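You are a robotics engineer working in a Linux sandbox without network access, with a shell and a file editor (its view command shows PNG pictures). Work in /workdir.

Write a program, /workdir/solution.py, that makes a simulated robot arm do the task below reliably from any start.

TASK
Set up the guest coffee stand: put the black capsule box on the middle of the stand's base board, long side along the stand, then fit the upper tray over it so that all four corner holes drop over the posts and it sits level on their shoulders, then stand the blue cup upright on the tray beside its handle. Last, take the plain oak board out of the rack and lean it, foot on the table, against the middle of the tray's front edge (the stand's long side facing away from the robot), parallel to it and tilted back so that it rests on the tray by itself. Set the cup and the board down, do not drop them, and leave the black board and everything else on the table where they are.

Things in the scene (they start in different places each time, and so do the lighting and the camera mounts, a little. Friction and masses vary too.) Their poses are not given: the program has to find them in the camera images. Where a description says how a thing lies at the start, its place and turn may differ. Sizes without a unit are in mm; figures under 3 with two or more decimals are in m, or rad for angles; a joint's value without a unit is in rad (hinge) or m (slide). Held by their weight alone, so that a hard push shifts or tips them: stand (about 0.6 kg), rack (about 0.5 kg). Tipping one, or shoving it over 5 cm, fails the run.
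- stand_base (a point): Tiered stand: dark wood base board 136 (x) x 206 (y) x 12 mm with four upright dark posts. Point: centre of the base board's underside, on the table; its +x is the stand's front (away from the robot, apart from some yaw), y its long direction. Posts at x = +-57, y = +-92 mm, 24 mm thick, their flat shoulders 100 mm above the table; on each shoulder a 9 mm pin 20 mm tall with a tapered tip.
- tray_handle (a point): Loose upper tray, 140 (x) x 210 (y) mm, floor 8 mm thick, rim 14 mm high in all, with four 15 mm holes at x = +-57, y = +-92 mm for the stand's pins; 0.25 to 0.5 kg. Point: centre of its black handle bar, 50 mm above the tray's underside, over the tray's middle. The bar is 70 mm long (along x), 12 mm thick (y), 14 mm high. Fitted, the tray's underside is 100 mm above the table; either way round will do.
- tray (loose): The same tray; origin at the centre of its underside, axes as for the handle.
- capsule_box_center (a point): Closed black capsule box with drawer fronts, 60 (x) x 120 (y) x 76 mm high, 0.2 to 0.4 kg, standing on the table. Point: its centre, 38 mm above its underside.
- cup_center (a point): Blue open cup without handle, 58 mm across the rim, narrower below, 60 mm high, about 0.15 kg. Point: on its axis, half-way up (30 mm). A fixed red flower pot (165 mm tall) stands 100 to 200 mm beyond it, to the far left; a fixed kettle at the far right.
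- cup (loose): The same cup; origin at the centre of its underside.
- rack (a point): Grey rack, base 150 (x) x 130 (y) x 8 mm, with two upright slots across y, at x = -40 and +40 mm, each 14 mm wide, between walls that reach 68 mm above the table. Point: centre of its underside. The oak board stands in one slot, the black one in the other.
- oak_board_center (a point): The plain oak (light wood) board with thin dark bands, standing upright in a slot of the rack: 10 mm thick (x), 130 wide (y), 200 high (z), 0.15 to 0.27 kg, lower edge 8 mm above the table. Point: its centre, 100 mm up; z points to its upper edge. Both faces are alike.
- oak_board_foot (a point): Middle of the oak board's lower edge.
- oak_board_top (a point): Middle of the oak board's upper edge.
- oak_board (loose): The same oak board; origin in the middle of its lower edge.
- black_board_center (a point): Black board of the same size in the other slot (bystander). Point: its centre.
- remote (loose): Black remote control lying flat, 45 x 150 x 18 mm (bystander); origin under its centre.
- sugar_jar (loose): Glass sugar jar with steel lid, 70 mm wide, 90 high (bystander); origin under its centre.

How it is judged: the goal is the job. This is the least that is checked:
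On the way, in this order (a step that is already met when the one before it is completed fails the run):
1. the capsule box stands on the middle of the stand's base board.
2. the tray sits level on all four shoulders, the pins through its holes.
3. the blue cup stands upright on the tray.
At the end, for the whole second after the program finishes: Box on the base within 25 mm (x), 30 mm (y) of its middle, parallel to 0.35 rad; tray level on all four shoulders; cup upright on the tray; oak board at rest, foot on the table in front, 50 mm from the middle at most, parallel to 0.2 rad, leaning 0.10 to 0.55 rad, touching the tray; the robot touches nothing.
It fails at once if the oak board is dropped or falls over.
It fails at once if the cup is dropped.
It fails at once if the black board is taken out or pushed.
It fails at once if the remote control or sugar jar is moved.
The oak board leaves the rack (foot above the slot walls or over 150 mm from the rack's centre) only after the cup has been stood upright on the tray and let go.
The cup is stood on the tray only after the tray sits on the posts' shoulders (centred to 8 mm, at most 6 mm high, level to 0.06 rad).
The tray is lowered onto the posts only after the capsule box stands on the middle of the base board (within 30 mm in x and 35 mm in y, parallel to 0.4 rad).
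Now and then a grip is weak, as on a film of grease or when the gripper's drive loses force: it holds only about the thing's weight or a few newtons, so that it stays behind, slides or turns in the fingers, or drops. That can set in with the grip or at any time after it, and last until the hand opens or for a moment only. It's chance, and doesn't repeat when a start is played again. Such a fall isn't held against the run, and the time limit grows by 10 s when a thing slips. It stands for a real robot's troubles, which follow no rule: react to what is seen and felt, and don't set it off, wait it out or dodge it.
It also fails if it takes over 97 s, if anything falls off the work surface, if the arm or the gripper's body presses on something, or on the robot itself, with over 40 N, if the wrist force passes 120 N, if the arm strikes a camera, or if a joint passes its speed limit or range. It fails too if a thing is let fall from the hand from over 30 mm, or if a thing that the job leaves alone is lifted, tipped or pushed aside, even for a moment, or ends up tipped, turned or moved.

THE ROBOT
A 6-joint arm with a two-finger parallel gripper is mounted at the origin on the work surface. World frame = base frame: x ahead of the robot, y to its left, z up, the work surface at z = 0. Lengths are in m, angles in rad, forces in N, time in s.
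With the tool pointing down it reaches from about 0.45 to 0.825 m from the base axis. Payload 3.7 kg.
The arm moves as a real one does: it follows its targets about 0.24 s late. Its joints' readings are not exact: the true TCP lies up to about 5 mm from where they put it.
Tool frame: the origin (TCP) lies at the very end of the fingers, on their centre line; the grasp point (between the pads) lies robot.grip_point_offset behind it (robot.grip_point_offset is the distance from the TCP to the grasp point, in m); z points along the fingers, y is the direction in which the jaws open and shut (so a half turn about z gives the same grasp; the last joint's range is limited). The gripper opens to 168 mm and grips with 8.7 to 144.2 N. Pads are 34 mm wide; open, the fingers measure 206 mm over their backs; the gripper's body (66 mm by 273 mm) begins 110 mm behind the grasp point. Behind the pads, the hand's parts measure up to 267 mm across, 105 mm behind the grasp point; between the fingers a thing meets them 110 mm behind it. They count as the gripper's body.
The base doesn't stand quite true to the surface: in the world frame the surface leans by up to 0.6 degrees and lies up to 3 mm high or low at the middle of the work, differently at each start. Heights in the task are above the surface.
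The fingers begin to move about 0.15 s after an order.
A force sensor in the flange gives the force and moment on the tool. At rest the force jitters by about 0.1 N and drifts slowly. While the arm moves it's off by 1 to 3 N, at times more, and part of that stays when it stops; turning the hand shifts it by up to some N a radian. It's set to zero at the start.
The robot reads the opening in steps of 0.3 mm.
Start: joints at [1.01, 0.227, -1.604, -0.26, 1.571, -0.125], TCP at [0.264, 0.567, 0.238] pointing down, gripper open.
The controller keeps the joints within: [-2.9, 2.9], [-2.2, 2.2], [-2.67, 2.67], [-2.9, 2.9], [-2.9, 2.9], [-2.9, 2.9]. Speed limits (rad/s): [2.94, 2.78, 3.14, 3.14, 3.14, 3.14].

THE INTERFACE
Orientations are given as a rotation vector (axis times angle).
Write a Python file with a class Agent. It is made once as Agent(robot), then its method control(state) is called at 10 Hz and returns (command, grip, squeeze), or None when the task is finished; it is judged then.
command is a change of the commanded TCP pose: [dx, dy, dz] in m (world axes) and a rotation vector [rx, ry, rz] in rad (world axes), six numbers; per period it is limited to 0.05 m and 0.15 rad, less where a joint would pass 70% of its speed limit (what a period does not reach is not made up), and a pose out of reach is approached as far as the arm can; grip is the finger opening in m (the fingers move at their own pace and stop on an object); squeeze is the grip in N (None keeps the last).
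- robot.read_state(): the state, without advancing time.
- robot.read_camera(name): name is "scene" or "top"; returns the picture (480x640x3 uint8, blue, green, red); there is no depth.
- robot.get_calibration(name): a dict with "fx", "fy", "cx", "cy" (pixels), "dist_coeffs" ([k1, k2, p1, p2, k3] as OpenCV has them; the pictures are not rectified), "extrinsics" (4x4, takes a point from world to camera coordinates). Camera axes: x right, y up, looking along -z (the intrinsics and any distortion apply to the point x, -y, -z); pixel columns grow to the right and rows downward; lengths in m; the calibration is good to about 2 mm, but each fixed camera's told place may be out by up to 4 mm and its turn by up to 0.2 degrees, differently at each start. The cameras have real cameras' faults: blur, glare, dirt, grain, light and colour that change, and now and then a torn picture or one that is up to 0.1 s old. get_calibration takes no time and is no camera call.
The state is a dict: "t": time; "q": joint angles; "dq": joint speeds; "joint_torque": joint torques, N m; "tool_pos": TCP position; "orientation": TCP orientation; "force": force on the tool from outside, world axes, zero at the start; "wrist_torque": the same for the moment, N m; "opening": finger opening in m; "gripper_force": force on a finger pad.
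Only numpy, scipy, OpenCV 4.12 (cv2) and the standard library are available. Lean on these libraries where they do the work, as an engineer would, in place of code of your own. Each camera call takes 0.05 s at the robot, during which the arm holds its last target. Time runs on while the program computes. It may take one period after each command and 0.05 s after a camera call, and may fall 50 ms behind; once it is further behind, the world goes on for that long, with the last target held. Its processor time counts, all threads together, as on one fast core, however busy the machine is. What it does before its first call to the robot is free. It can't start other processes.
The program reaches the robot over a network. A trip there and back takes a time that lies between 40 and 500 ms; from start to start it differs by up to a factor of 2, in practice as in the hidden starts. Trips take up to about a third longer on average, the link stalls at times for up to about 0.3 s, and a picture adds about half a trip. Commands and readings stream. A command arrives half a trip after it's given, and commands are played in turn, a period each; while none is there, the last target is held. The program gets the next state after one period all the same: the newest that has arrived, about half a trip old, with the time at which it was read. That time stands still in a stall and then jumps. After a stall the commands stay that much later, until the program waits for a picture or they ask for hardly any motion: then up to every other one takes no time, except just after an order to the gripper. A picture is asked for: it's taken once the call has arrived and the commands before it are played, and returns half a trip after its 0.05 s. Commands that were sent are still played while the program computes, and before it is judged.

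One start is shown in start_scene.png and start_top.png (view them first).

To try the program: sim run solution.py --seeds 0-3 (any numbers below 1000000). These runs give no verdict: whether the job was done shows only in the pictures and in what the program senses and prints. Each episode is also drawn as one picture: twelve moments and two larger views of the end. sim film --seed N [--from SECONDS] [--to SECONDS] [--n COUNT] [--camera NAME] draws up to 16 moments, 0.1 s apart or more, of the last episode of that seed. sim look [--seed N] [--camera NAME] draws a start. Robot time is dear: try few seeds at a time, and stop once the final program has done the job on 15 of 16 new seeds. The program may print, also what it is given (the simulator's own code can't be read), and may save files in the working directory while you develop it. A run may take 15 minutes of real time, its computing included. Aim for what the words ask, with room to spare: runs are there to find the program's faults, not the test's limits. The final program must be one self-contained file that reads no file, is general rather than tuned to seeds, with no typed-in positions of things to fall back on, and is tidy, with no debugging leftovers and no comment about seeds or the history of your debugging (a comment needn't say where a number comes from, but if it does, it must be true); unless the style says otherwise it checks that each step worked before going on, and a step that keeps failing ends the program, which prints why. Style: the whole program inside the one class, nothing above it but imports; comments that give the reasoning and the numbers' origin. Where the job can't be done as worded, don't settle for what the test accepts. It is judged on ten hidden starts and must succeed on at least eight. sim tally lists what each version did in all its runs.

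View /workdir/start_scene.png

View /workdir/start_top.png

```bash
cd /workdir; ls -la; sim --help; sim run --help; sim film --help; sim look --help; nproc; python3 -c "import cv2,scipy,numpy;print(cv2.__version__,scipy.__version__,numpy.__version__)"
```

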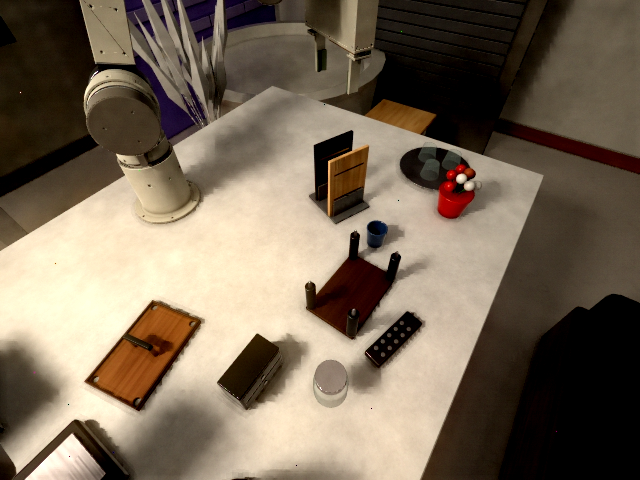

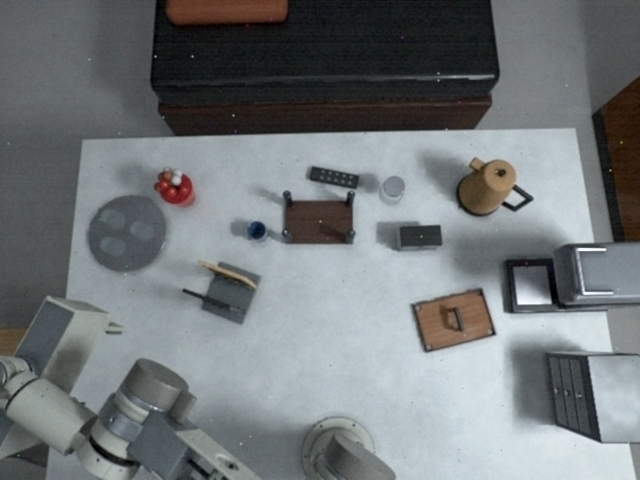

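```text
total 780
drwxr-xr-x  3 agent agent   4096 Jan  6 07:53 .
drwxr-xr-x 23 root  root    4096 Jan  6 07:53 ..
drwxr-xr-x  2 agent agent   4096 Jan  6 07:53 pics
-rw-r--r--  1 agent agent 406940 Jan  1  1970 start_scene.png
-rw-r--r--  1 agent agent 373546 Jan  1  1970 start_top.png
usage: sim [-h] {run,look,film,tally} ...

positional arguments:
  {run,look,film,tally}

options:
  -h, --help            show this help message and exit
usage: sim run [-h] [--seeds SEEDS] [--film] program

positional arguments:
  program

options:
  -h, --help     show this help message and exit
  --seeds SEEDS
  --film
usage: sim film [-h] [--seed SEED] [--from START] [--to STOP] [--n N]
                [--camera CAMERA]

options:
  -h, --help       show this help message and exit
  --seed SEED
  --from START
  --to STOP
  --n N
  --camera CAMERA
usage: sim look [-h] [--seed SEED] [--camera CAMERA]

options:
  -h, --help       show this help message and exit
  --seed SEED
  --camera CAMERA
4
4.12.0 1.16.1 2.3.5
```

```bash
cd /workdir; mkdir -p data; cat > grab.py <<'E'
import numpy as np, cv2, pickle, os, time
class Agent:
    def __init__(s, robot):
        s.r=robot
        s.d={'cal':{n:robot.get_calibration(n) for n in('scene','top')},'im':{'scene':[],'top':[]}}
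        print(robot.grip_point_offset,[a for a in dir(robot) if a[0]!='_'])
        s.k=0
    def control(s,st):
        s.k+=1
        if s.k==1:
            s.d['st']=st
            for i in range(3):
                for n in('scene','top'):
                    s.d['im'][n].append(s.r.read_camera(n)); print(n,s.r.read_state()['t'])
            k=len(os.listdir('/workdir/data'))
            pickle.dump(s.d,open('/workdir/data/g%03d.pk'%k,'wb'))
            if k==0: print(st,s.d['cal'])
        return None
E
time sim run grab.py --seeds 0-3; ls data pics; sim look --seed 5; sim tally
```

```text
seed 0: ran (2.44 s)
  peaks (forces smoothed over 0.04 s; joint_speed as a share of its limit): {'wrist_N': 0.04, 'joint_speed': 0.0}
  printed:
    0.0115 ['IKError', 'get_calibration', 'grip_point_offset', 'read_camera', 'read_state']
    scene 0.1417
    top 0.3667
    scene 0.5333
    top 0.7167
    scene 0.9083
    top 1.1
seed 1: ran (2.18 s)
  peaks (forces smoothed over 0.04 s; joint_speed as a share of its limit): {'wrist_N': 0.03, 'joint_speed': 0.0}
  printed:
    0.0115 ['IKError', 'get_calibration', 'grip_point_offset', 'read_camera', 'read_state']
    scene 0.1083
    top 0.2583
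    scene 0.4083
    top 0.5667
    scene 0.7
    top 0.85
seed 2: ran (2.1 s)
  peaks (forces smoothed over 0.04 s; joint_speed as a share of its limit): {'wrist_N': 0.04, 'joint_speed': 0.0}
  printed:
    0.0115 ['IKError', 'get_calibration', 'grip_point_offset', 'read_camera', 'read_state']
    scene 0.1083
    top 0.2333
    scene 0.3667
    top 0.5083
    scene 0.6417
    top 0.775
    {'t': 0.0, 'q': array([ 1.00990784,  0.22662764, -1.60423325, -0.25952675,  1.57079823,
           -0.12509366]), 'dq': array([-0.00020108, -0.00043638,  0.00063673,  0.00054743,  0.00031781,
           -0.00046737]), 'joint_torque': array([-1.99879587e-02, -5.01728315e+01,  3.68849872e+01, -8.75105444e+00,
           -1.78727454e-02, -8.46543946e-03]), 'tool_pos': array([0.26373122, 0.56646307, 0.23834869]), 'orientation': array([ 2.64894587e+00,  1.68856560e+00, -7.64693741e-04]), 'force': array([0., 0., 0.]), 'wrist_torque': array([-8.03398599e-05,  7.60310345e-04,  5.73345052e-04]), 'gripper_force': 0.0, 'opening': 0.168112} {'scene': {'fx': 332.17777777777775, 'fy': 332.17777777777775, 'cx': 319.5, 'cy': 239.5, 'dist_coeffs': array([ 0.001 , -0.0002,  0.    ,  0.    ,  0.    ]), 'extrinsics': array([[ 0.80556925,  0.59242192, -0.00971849, -0.4624839 ],
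           [-0.4646217 ,  0.64179634,  0.61010174,  0.17963996],
           [ 0.36767493, -0.48696378,  0.79226348, -1.08586256],
           [ 0.        ,  0.        ,  0.        ,  1.        ]])}, 'top': {'fx': 436.02666666666664, 'fy': 436.02666666666664, 'cx': 319.5, 'cy': 239.5, 'dist_coeffs': array([-0.05,  0.06,  0.  ,  0.  ,  0.  ]), 'extrinsics': array([[-0.10347813, -0.99462336, -0.00407934,  0.07113005],
           [ 0.97126777, -0.1019303 ,  0.2150561 , -0.58106118],
           [-0.21431563,  0.01829147,  0.97659318, -1.1831165 ],
           [ 0.        ,  0.        ,  0.        ,  1.        ]])}}
seed 3: ran (2.24 s)
  peaks (forces smoothed over 0.04 s; joint_speed as a share of its limit): {'wrist_N': 0.03, 'joint_speed': 0.0}
  printed:
    0.0115 ['IKError', 'get_calibration', 'grip_point_offset', 'read_camera', 'read_state']
    scene 0.1167
    top 0.275
    scene 0.425
    top 0.5917
    scene 0.7583
    top 0.9083
4 run
data:
g000.pk
g001.pk
g002.pk
g003.pk

pics:
picture: /workdir/pics/look_1.png
version 1, grab.py: 4 runs, on seeds 0-3; peak wrist force 0 N, highest fall 0 mm, largest shift of a thing to be left alone 0 mm
The program as it stands hasn't run.

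real	0m10.835s
user	0m0.025s
sys	0m0.012s
```

```bash
cd /workdir; cat > v.py <<'E'
import pickle,cv2,numpy as np,glob
fs=sorted(glob.glob('data/g*.pk'))
for n in('scene','top'):
    ims=[]
    for f in fs:
        d=pickle.load(open(f,'rb')); ims.append(d['im'][n][0])
        E=d['cal'][n]['extrinsics']; print(n,(-E[:3,:3].T@E[:3,3]).round(3),d['cal'][n]['fx'],d['cal'][n]['dist_coeffs'])
    cv2.imwrite(f'{n}.png',np.vstack([np.hstack(ims[:2]),np.hstack(ims[2:4])]))
E
python3 v.py; python3 -c "
import cv2;print(cv2.imread('/workdir/pics/look_1.png').shape)"
```

View /workdir/scene.png

View /workdir/top.png

View /workdir/pics/look_1.png

```text
scene [ 0.855 -0.37   0.746] 332.17777777777775 [ 0.001  -0.0002  0.      0.      0.    ]
scene [ 0.845 -0.391  0.723] 332.17777777777775 [ 0.001  -0.0002  0.      0.      0.    ]
scene [ 0.848 -0.383  0.749] 332.17777777777775 [ 0.001  -0.0002  0.      0.      0.    ]
scene [ 0.837 -0.374  0.762] 332.17777777777775 [ 0.001  -0.0002  0.      0.      0.    ]
top [0.318 0.033 1.281] 436.02666666666664 [-0.05  0.06  0.    0.    0.  ]
top [0.321 0.025 1.28 ] 436.02666666666664 [-0.05  0.06  0.    0.    0.  ]
top [0.321 0.021 1.278] 436.02666666666664 [-0.05  0.06  0.    0.    0.  ]
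top [0.326 0.007 1.259] 436.02666666666664 [-0.05  0.06  0.    0.    0.  ]
(480, 640, 3)
```

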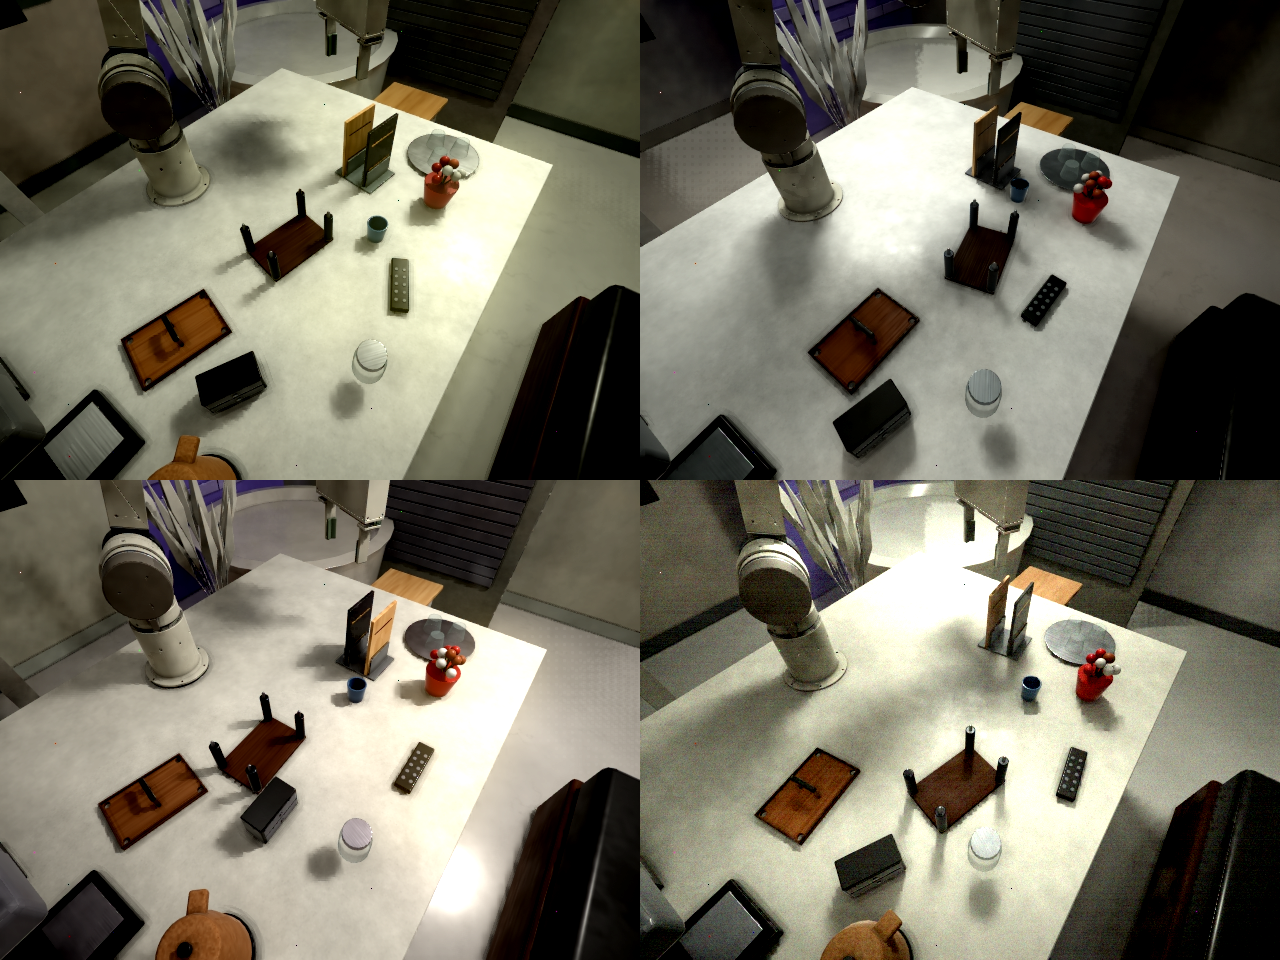

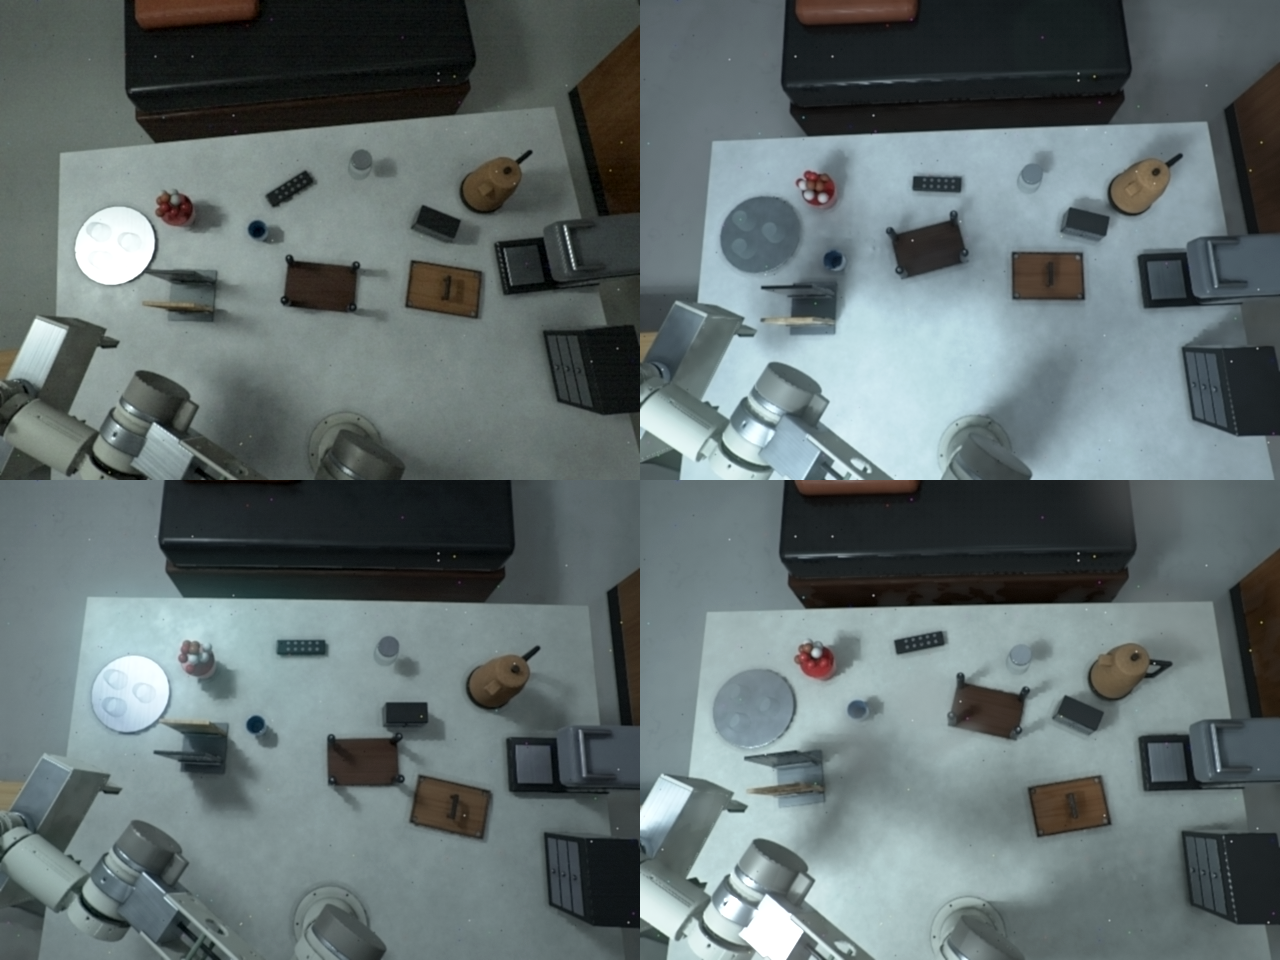

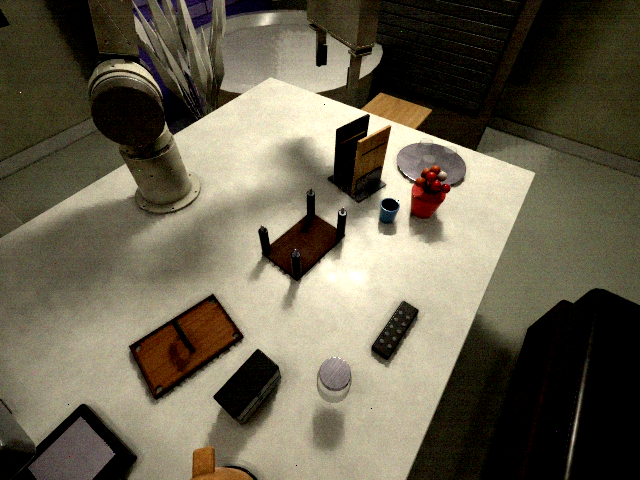

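```bash
cd /workdir; sed -i "s|k=len(os.listdir('/workdir/data'))|k=int(abs(s.d['cal']['top']['extrinsics'][0,3])*1e7)%100000|; s|g%03d|h%05d|; s|; print(n,s.r.read_state()\['t'\])||; s|if k==0: .*|print(k,s.r.read_state()['t'])|; /grip_point_offset/d" grab.py; sim run grab.py --seeds 4-23 | grep -v -e peaks -e printed | paste - - ; cat > v.py <<'E'
import pickle,cv2,numpy as np,glob
fs=sorted(glob.glob('data/*.pk'))
d=pickle.load(open(fs[3],'rb'))
a=np.median(d['im']['scene'],0).astype(np.uint8)
g=lambda a:(255*(a/255.)**.6).astype(np.uint8)
cv2.imwrite('z1.png',cv2.resize(g(a)[80:440,90:490],None,fx=3.5,fy=3.5,interpolation=cv2.INTER_CUBIC))
d=pickle.load(open(fs[2],'rb'))
a=np.median(d['im']['top'],0).astype(np.uint8)
cv2.imwrite('z2.png',cv2.resize(g(a)[140:370,130:550],None,fx=3.5,fy=3.5,interpolation=cv2.INTER_CUBIC))
for n,sl in(('top',np.s_[120:380,60:620]),('scene',np.s_[80:480,60:520])):
  ims=[pickle.load(open(f,'rb'))['im'][n][0][sl] for f in fs[4:]]
  cv2.imwrite(f'{n}.png',np.vstack([np.hstack(ims[i:i+4]) for i in range(0,20,4)]))
E
python3 v.py
```

View /workdir/z1.png

View /workdir/z2.png

View /workdir/top.png

View /workdir/scene.png

```text
seed 4: ran (2.28 s)	    15241 0.95
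seed 5: ran (2.62 s)	    38207 1.275
seed 6: ran (2.57 s)	    25952 1.225
seed 7: ran (2.49 s)	    60449 1.1417
seed 8: ran (2.16 s)	    17936 0.8333
seed 9: ran (2.38 s)	    38672 1.0417
seed 10: ran (2.28 s)	    81302 0.9083
seed 11: ran (2.22 s)	    9879 0.8833
seed 12: ran (2.22 s)	    88176 0.8833
seed 13: ran (2.23 s)	    86792 0.9
seed 14: ran (2.1 s)	    7602 0.775
seed 15: ran (2.38 s)	    51503 1.0417
seed 16: ran (2.16 s)	    66144 0.825
seed 17: ran (2.55 s)	    461 1.2
seed 18: ran (2.33 s)	    19246 0.9833
seed 19: ran (2.48 s)	    64327 1.1333
seed 20: ran (2.39 s)	    2472 1.05
seed 21: ran (2.44 s)	    96162 1.1
seed 22: ran (2.41 s)	    17119 1.0583
seed 23: ran (2.14 s)	    59352 0.8167
20 run
```

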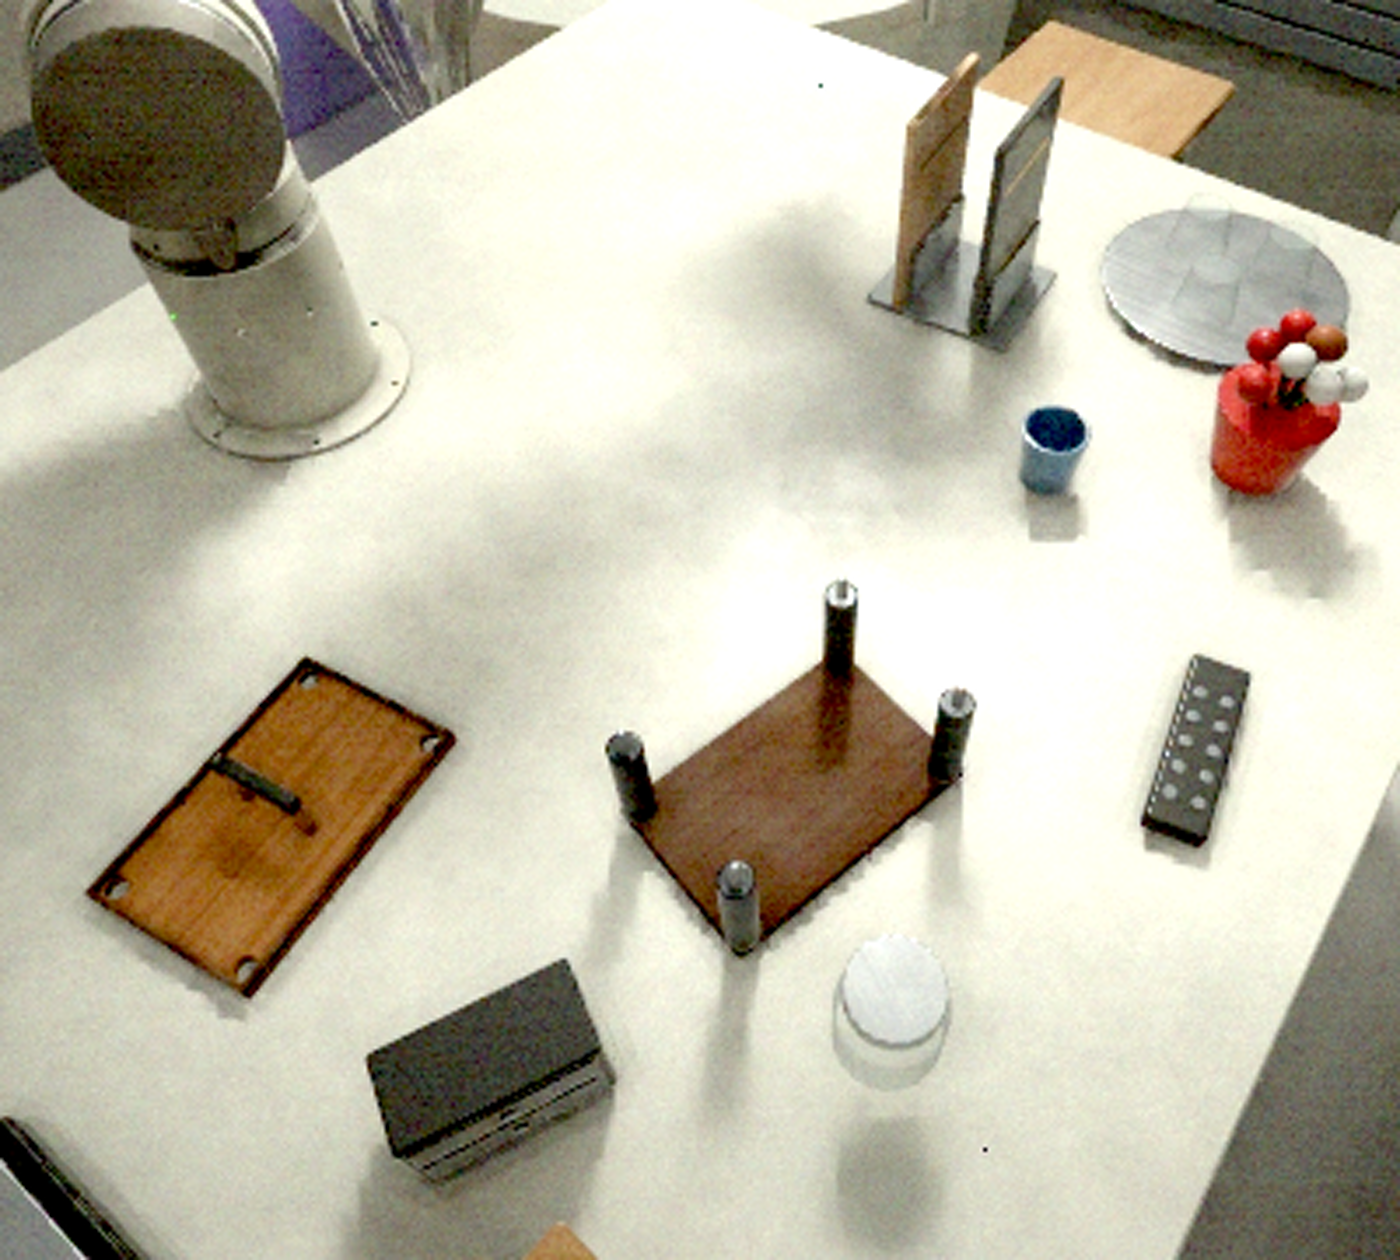

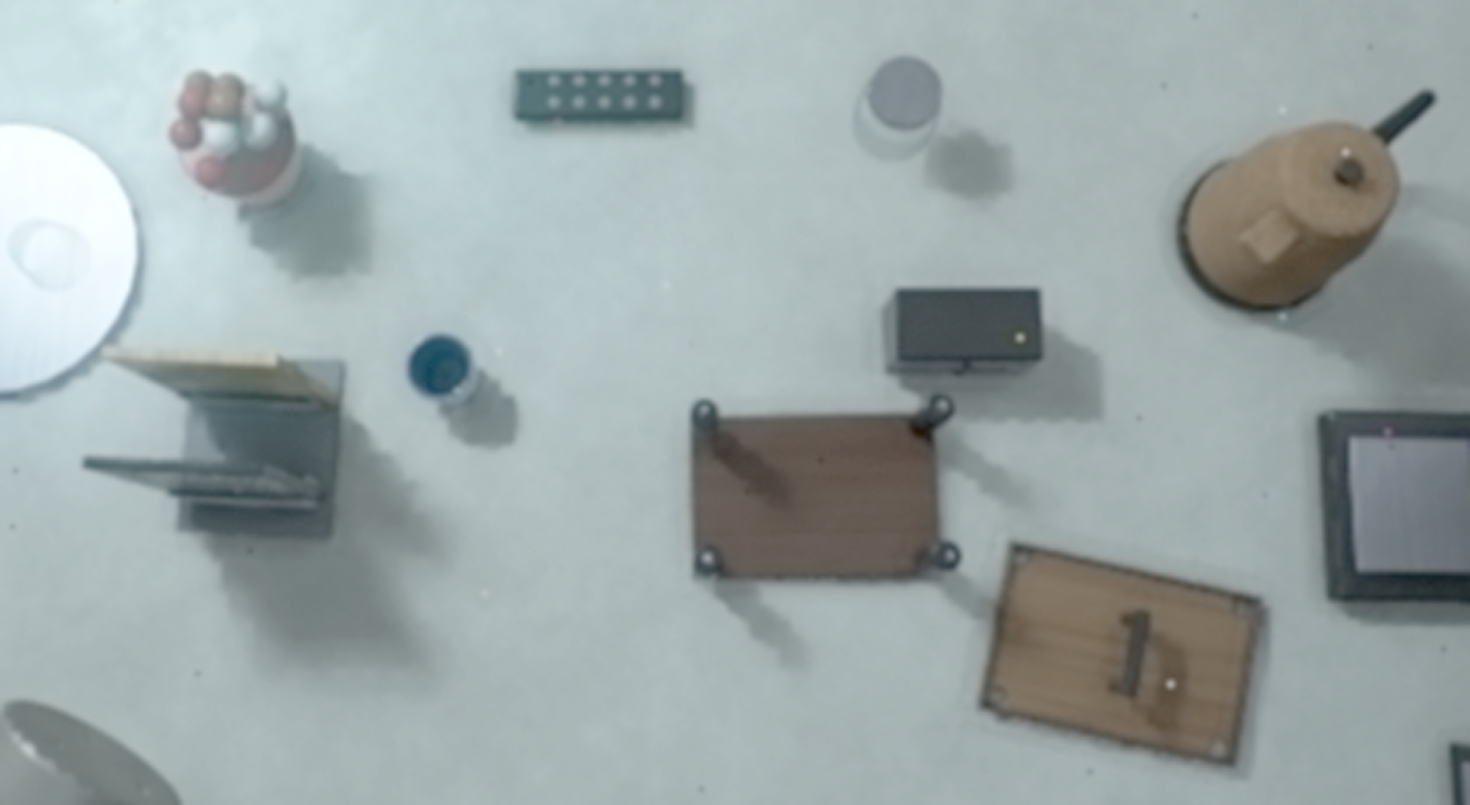

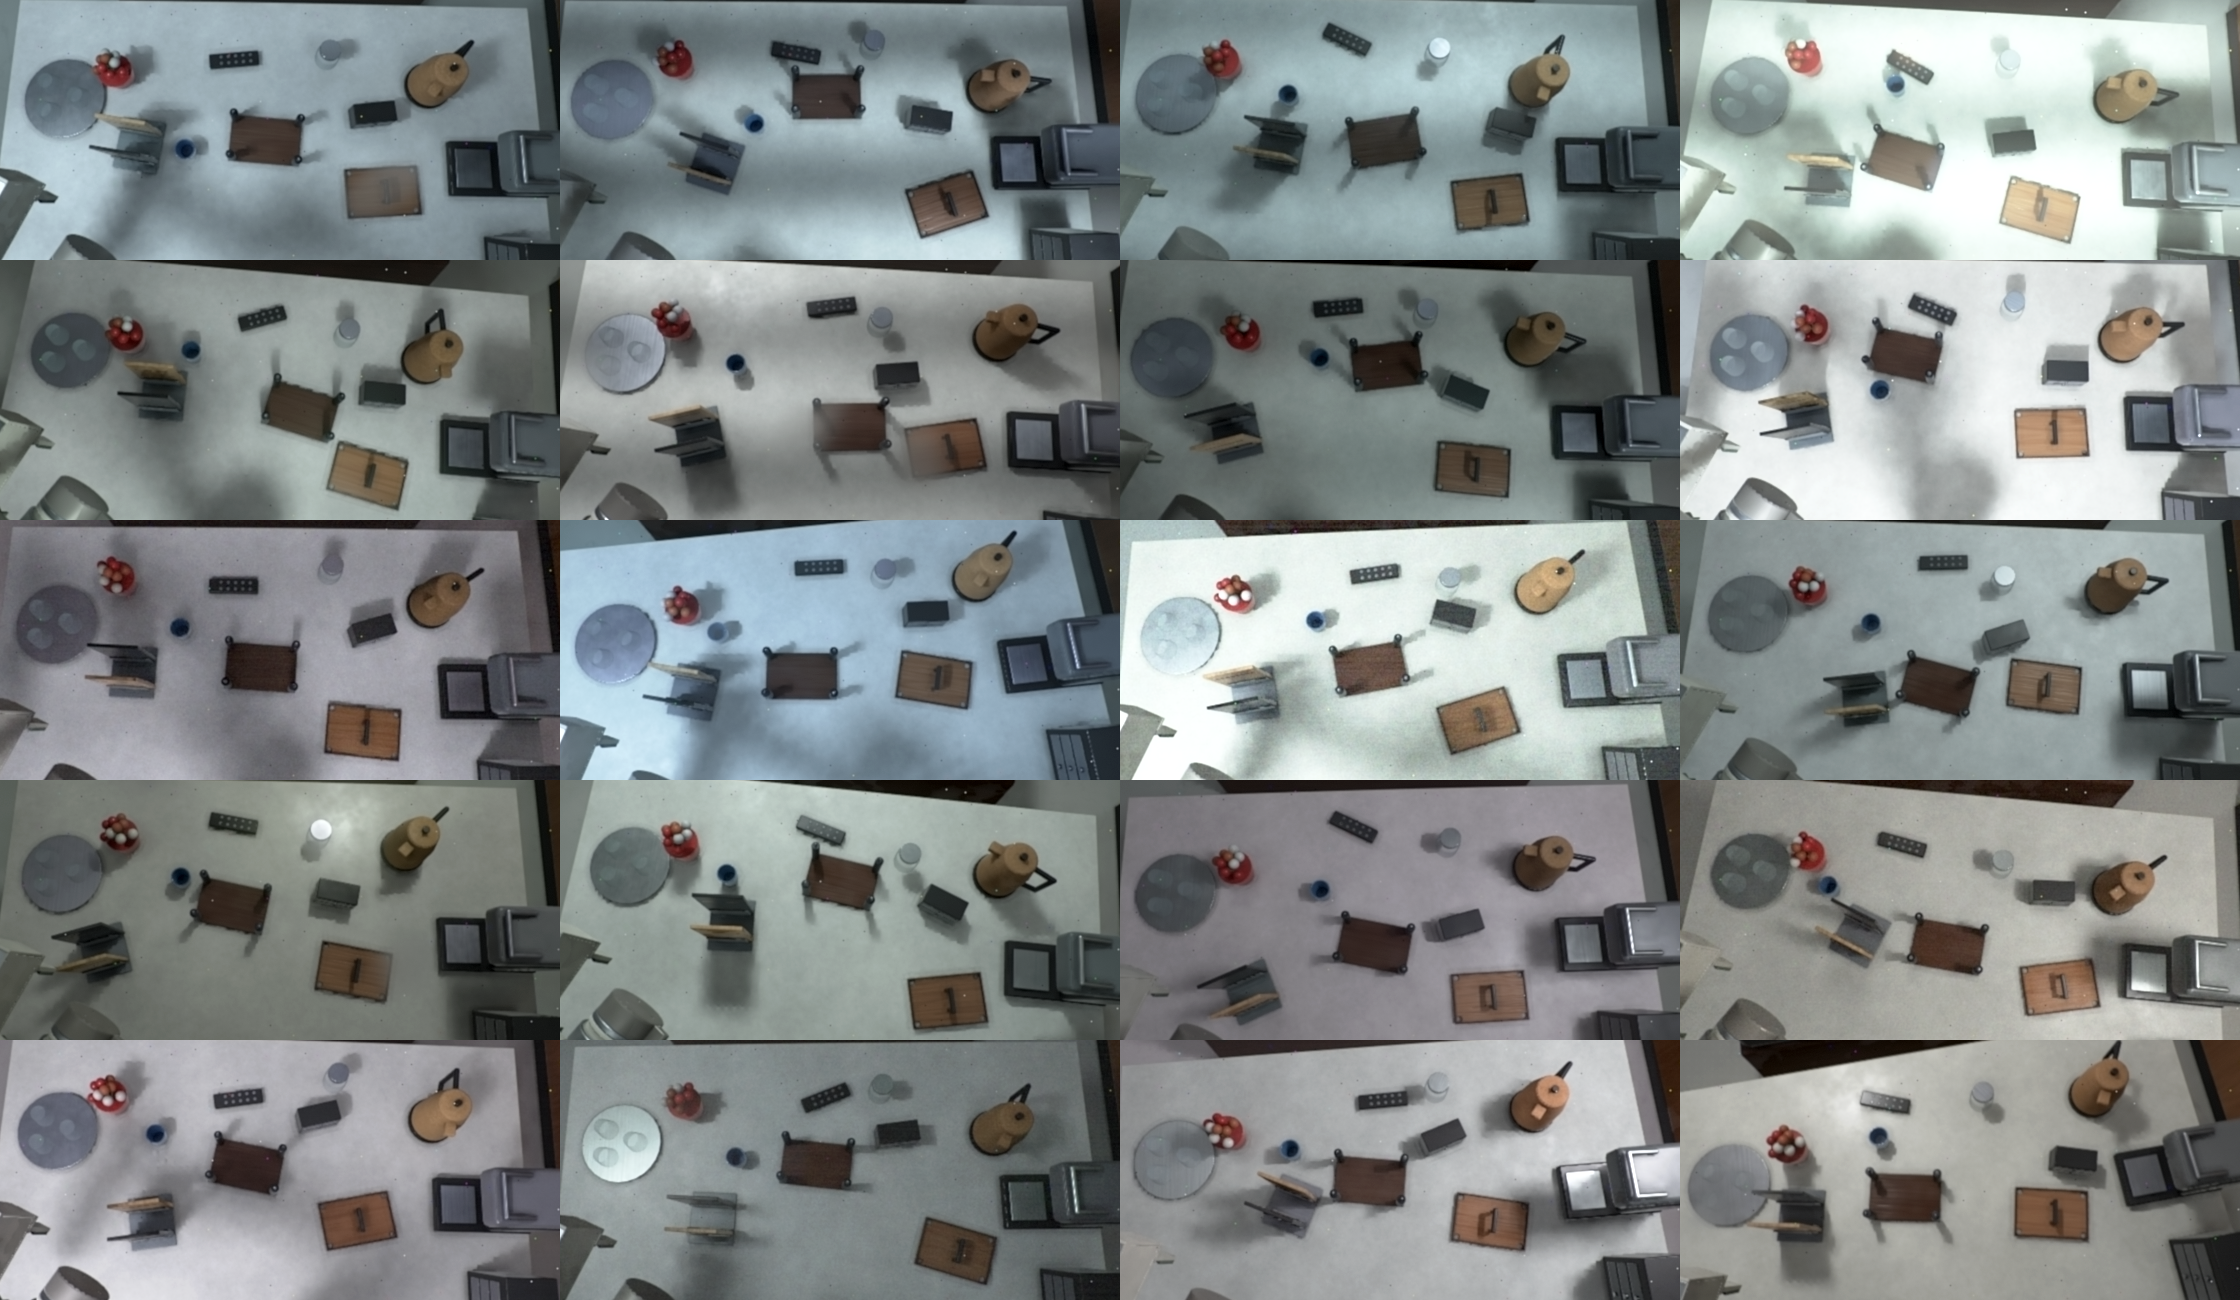

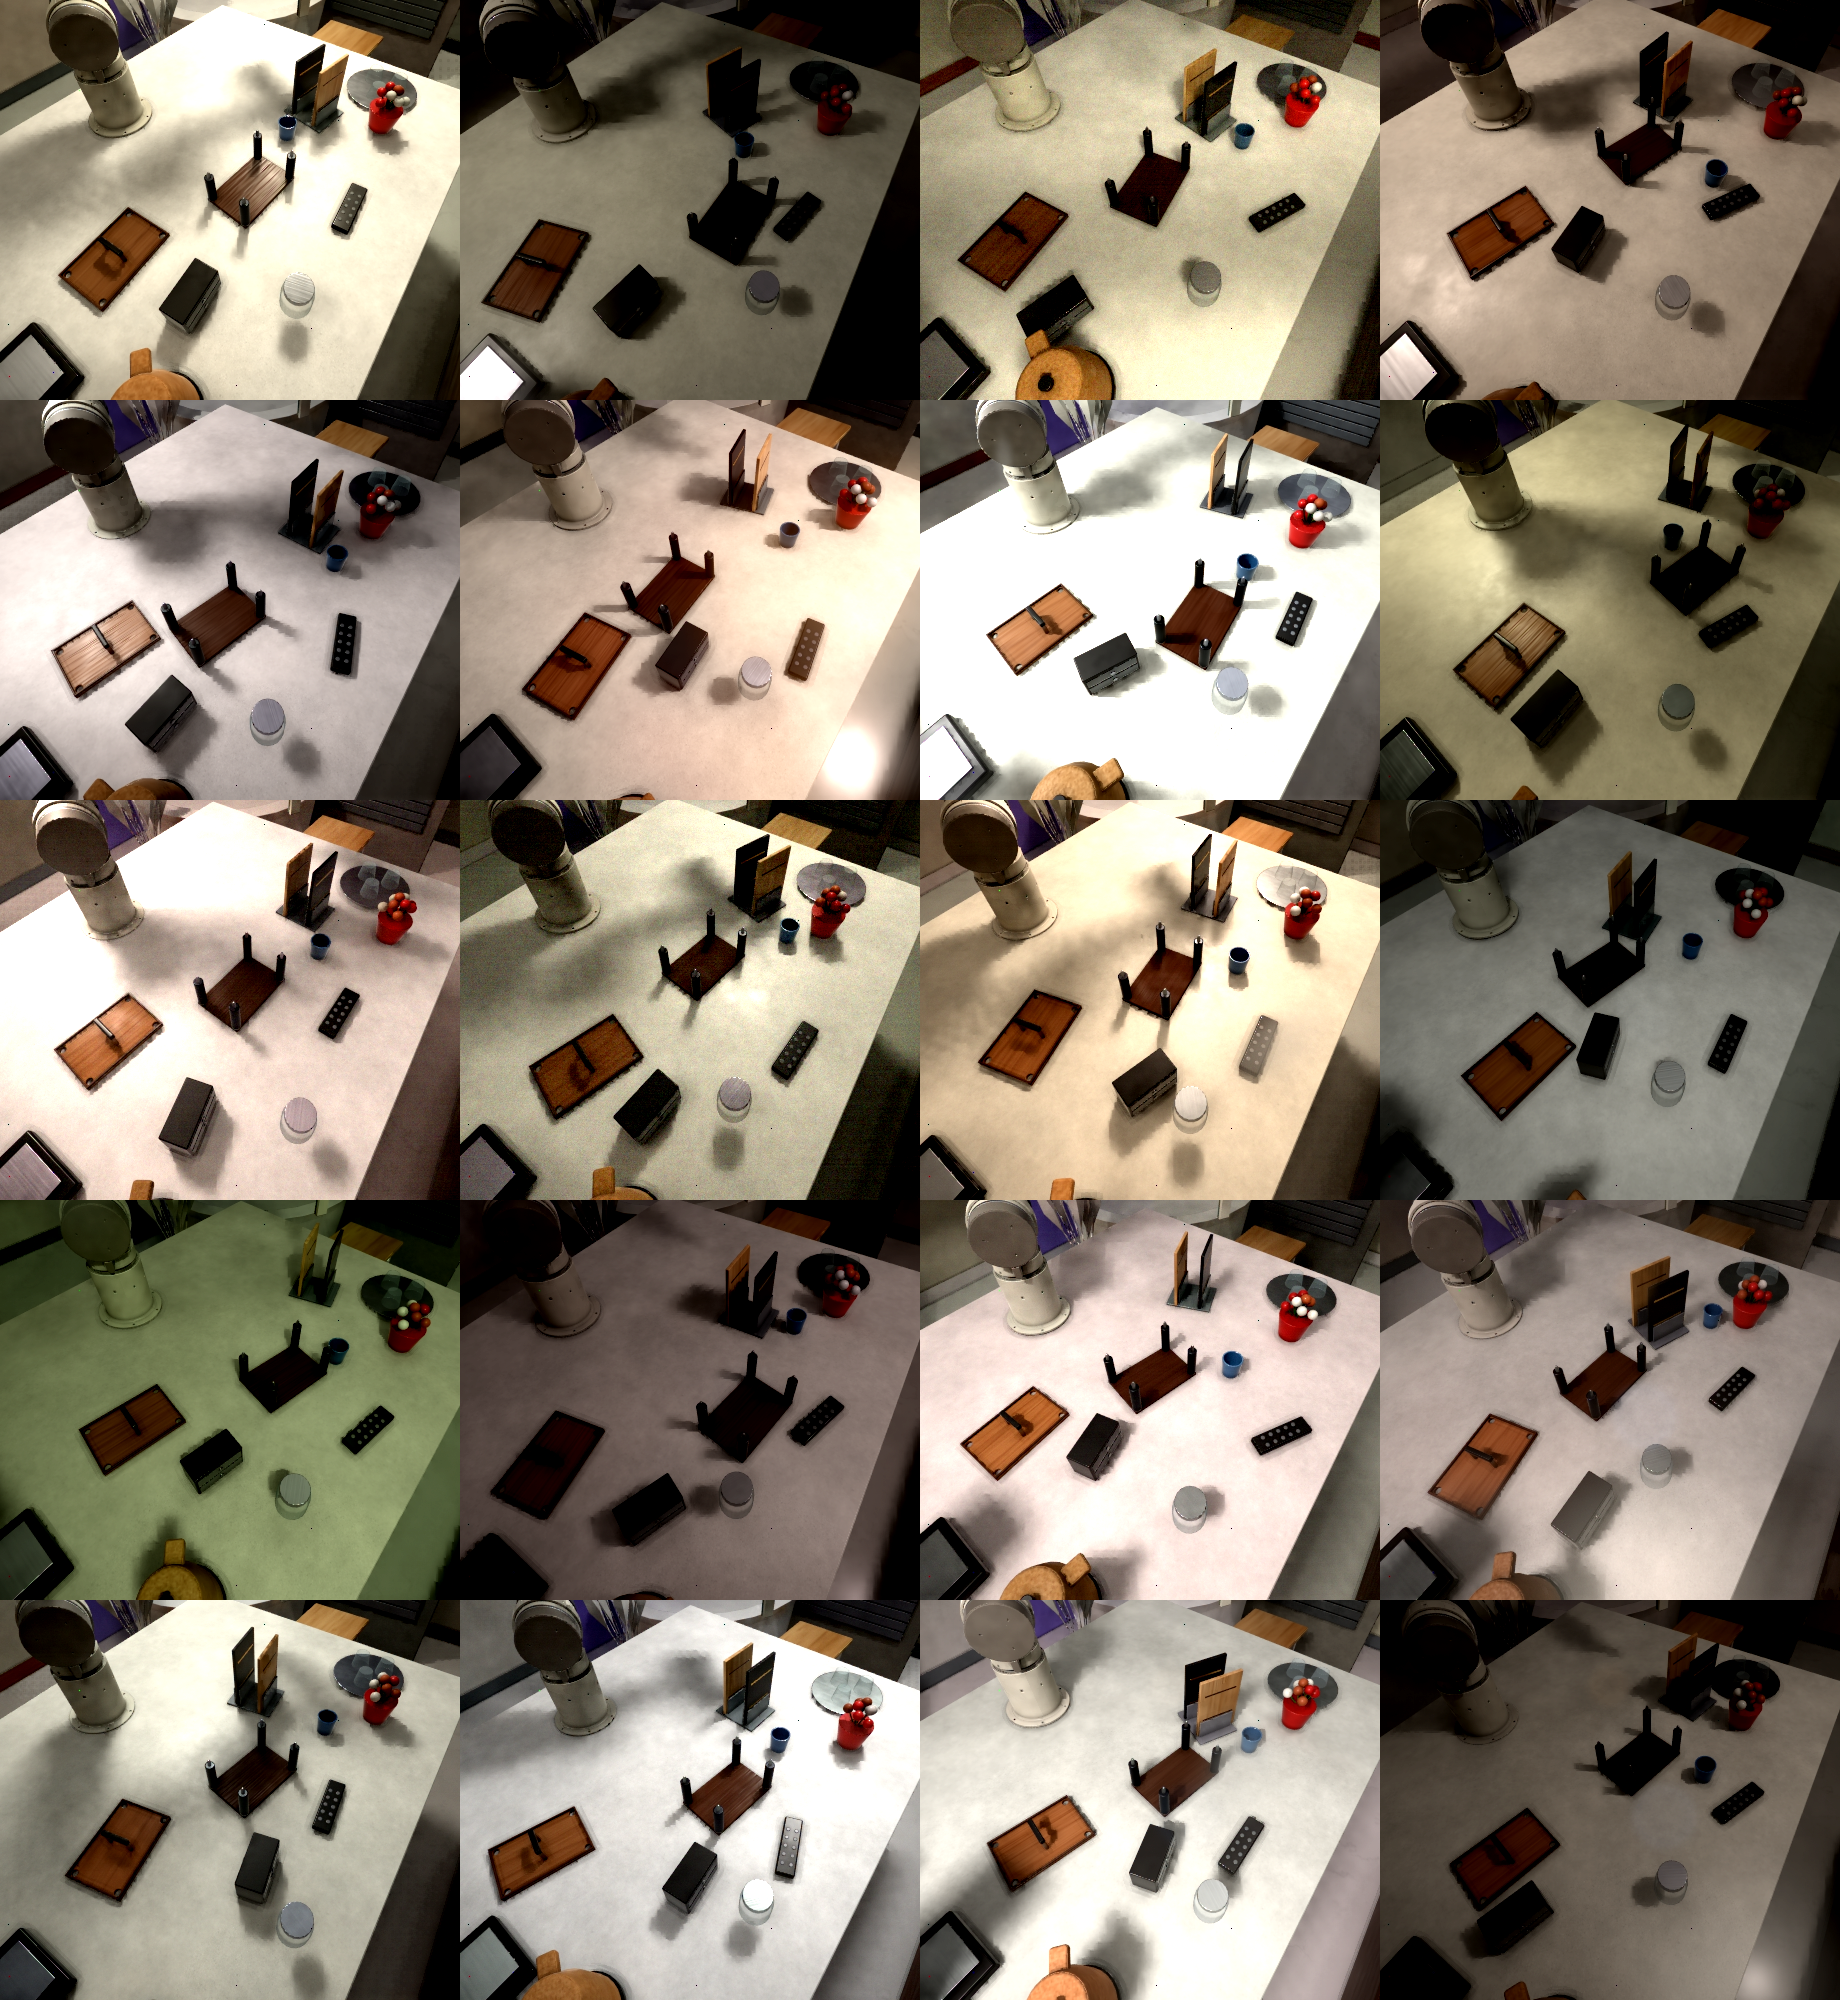

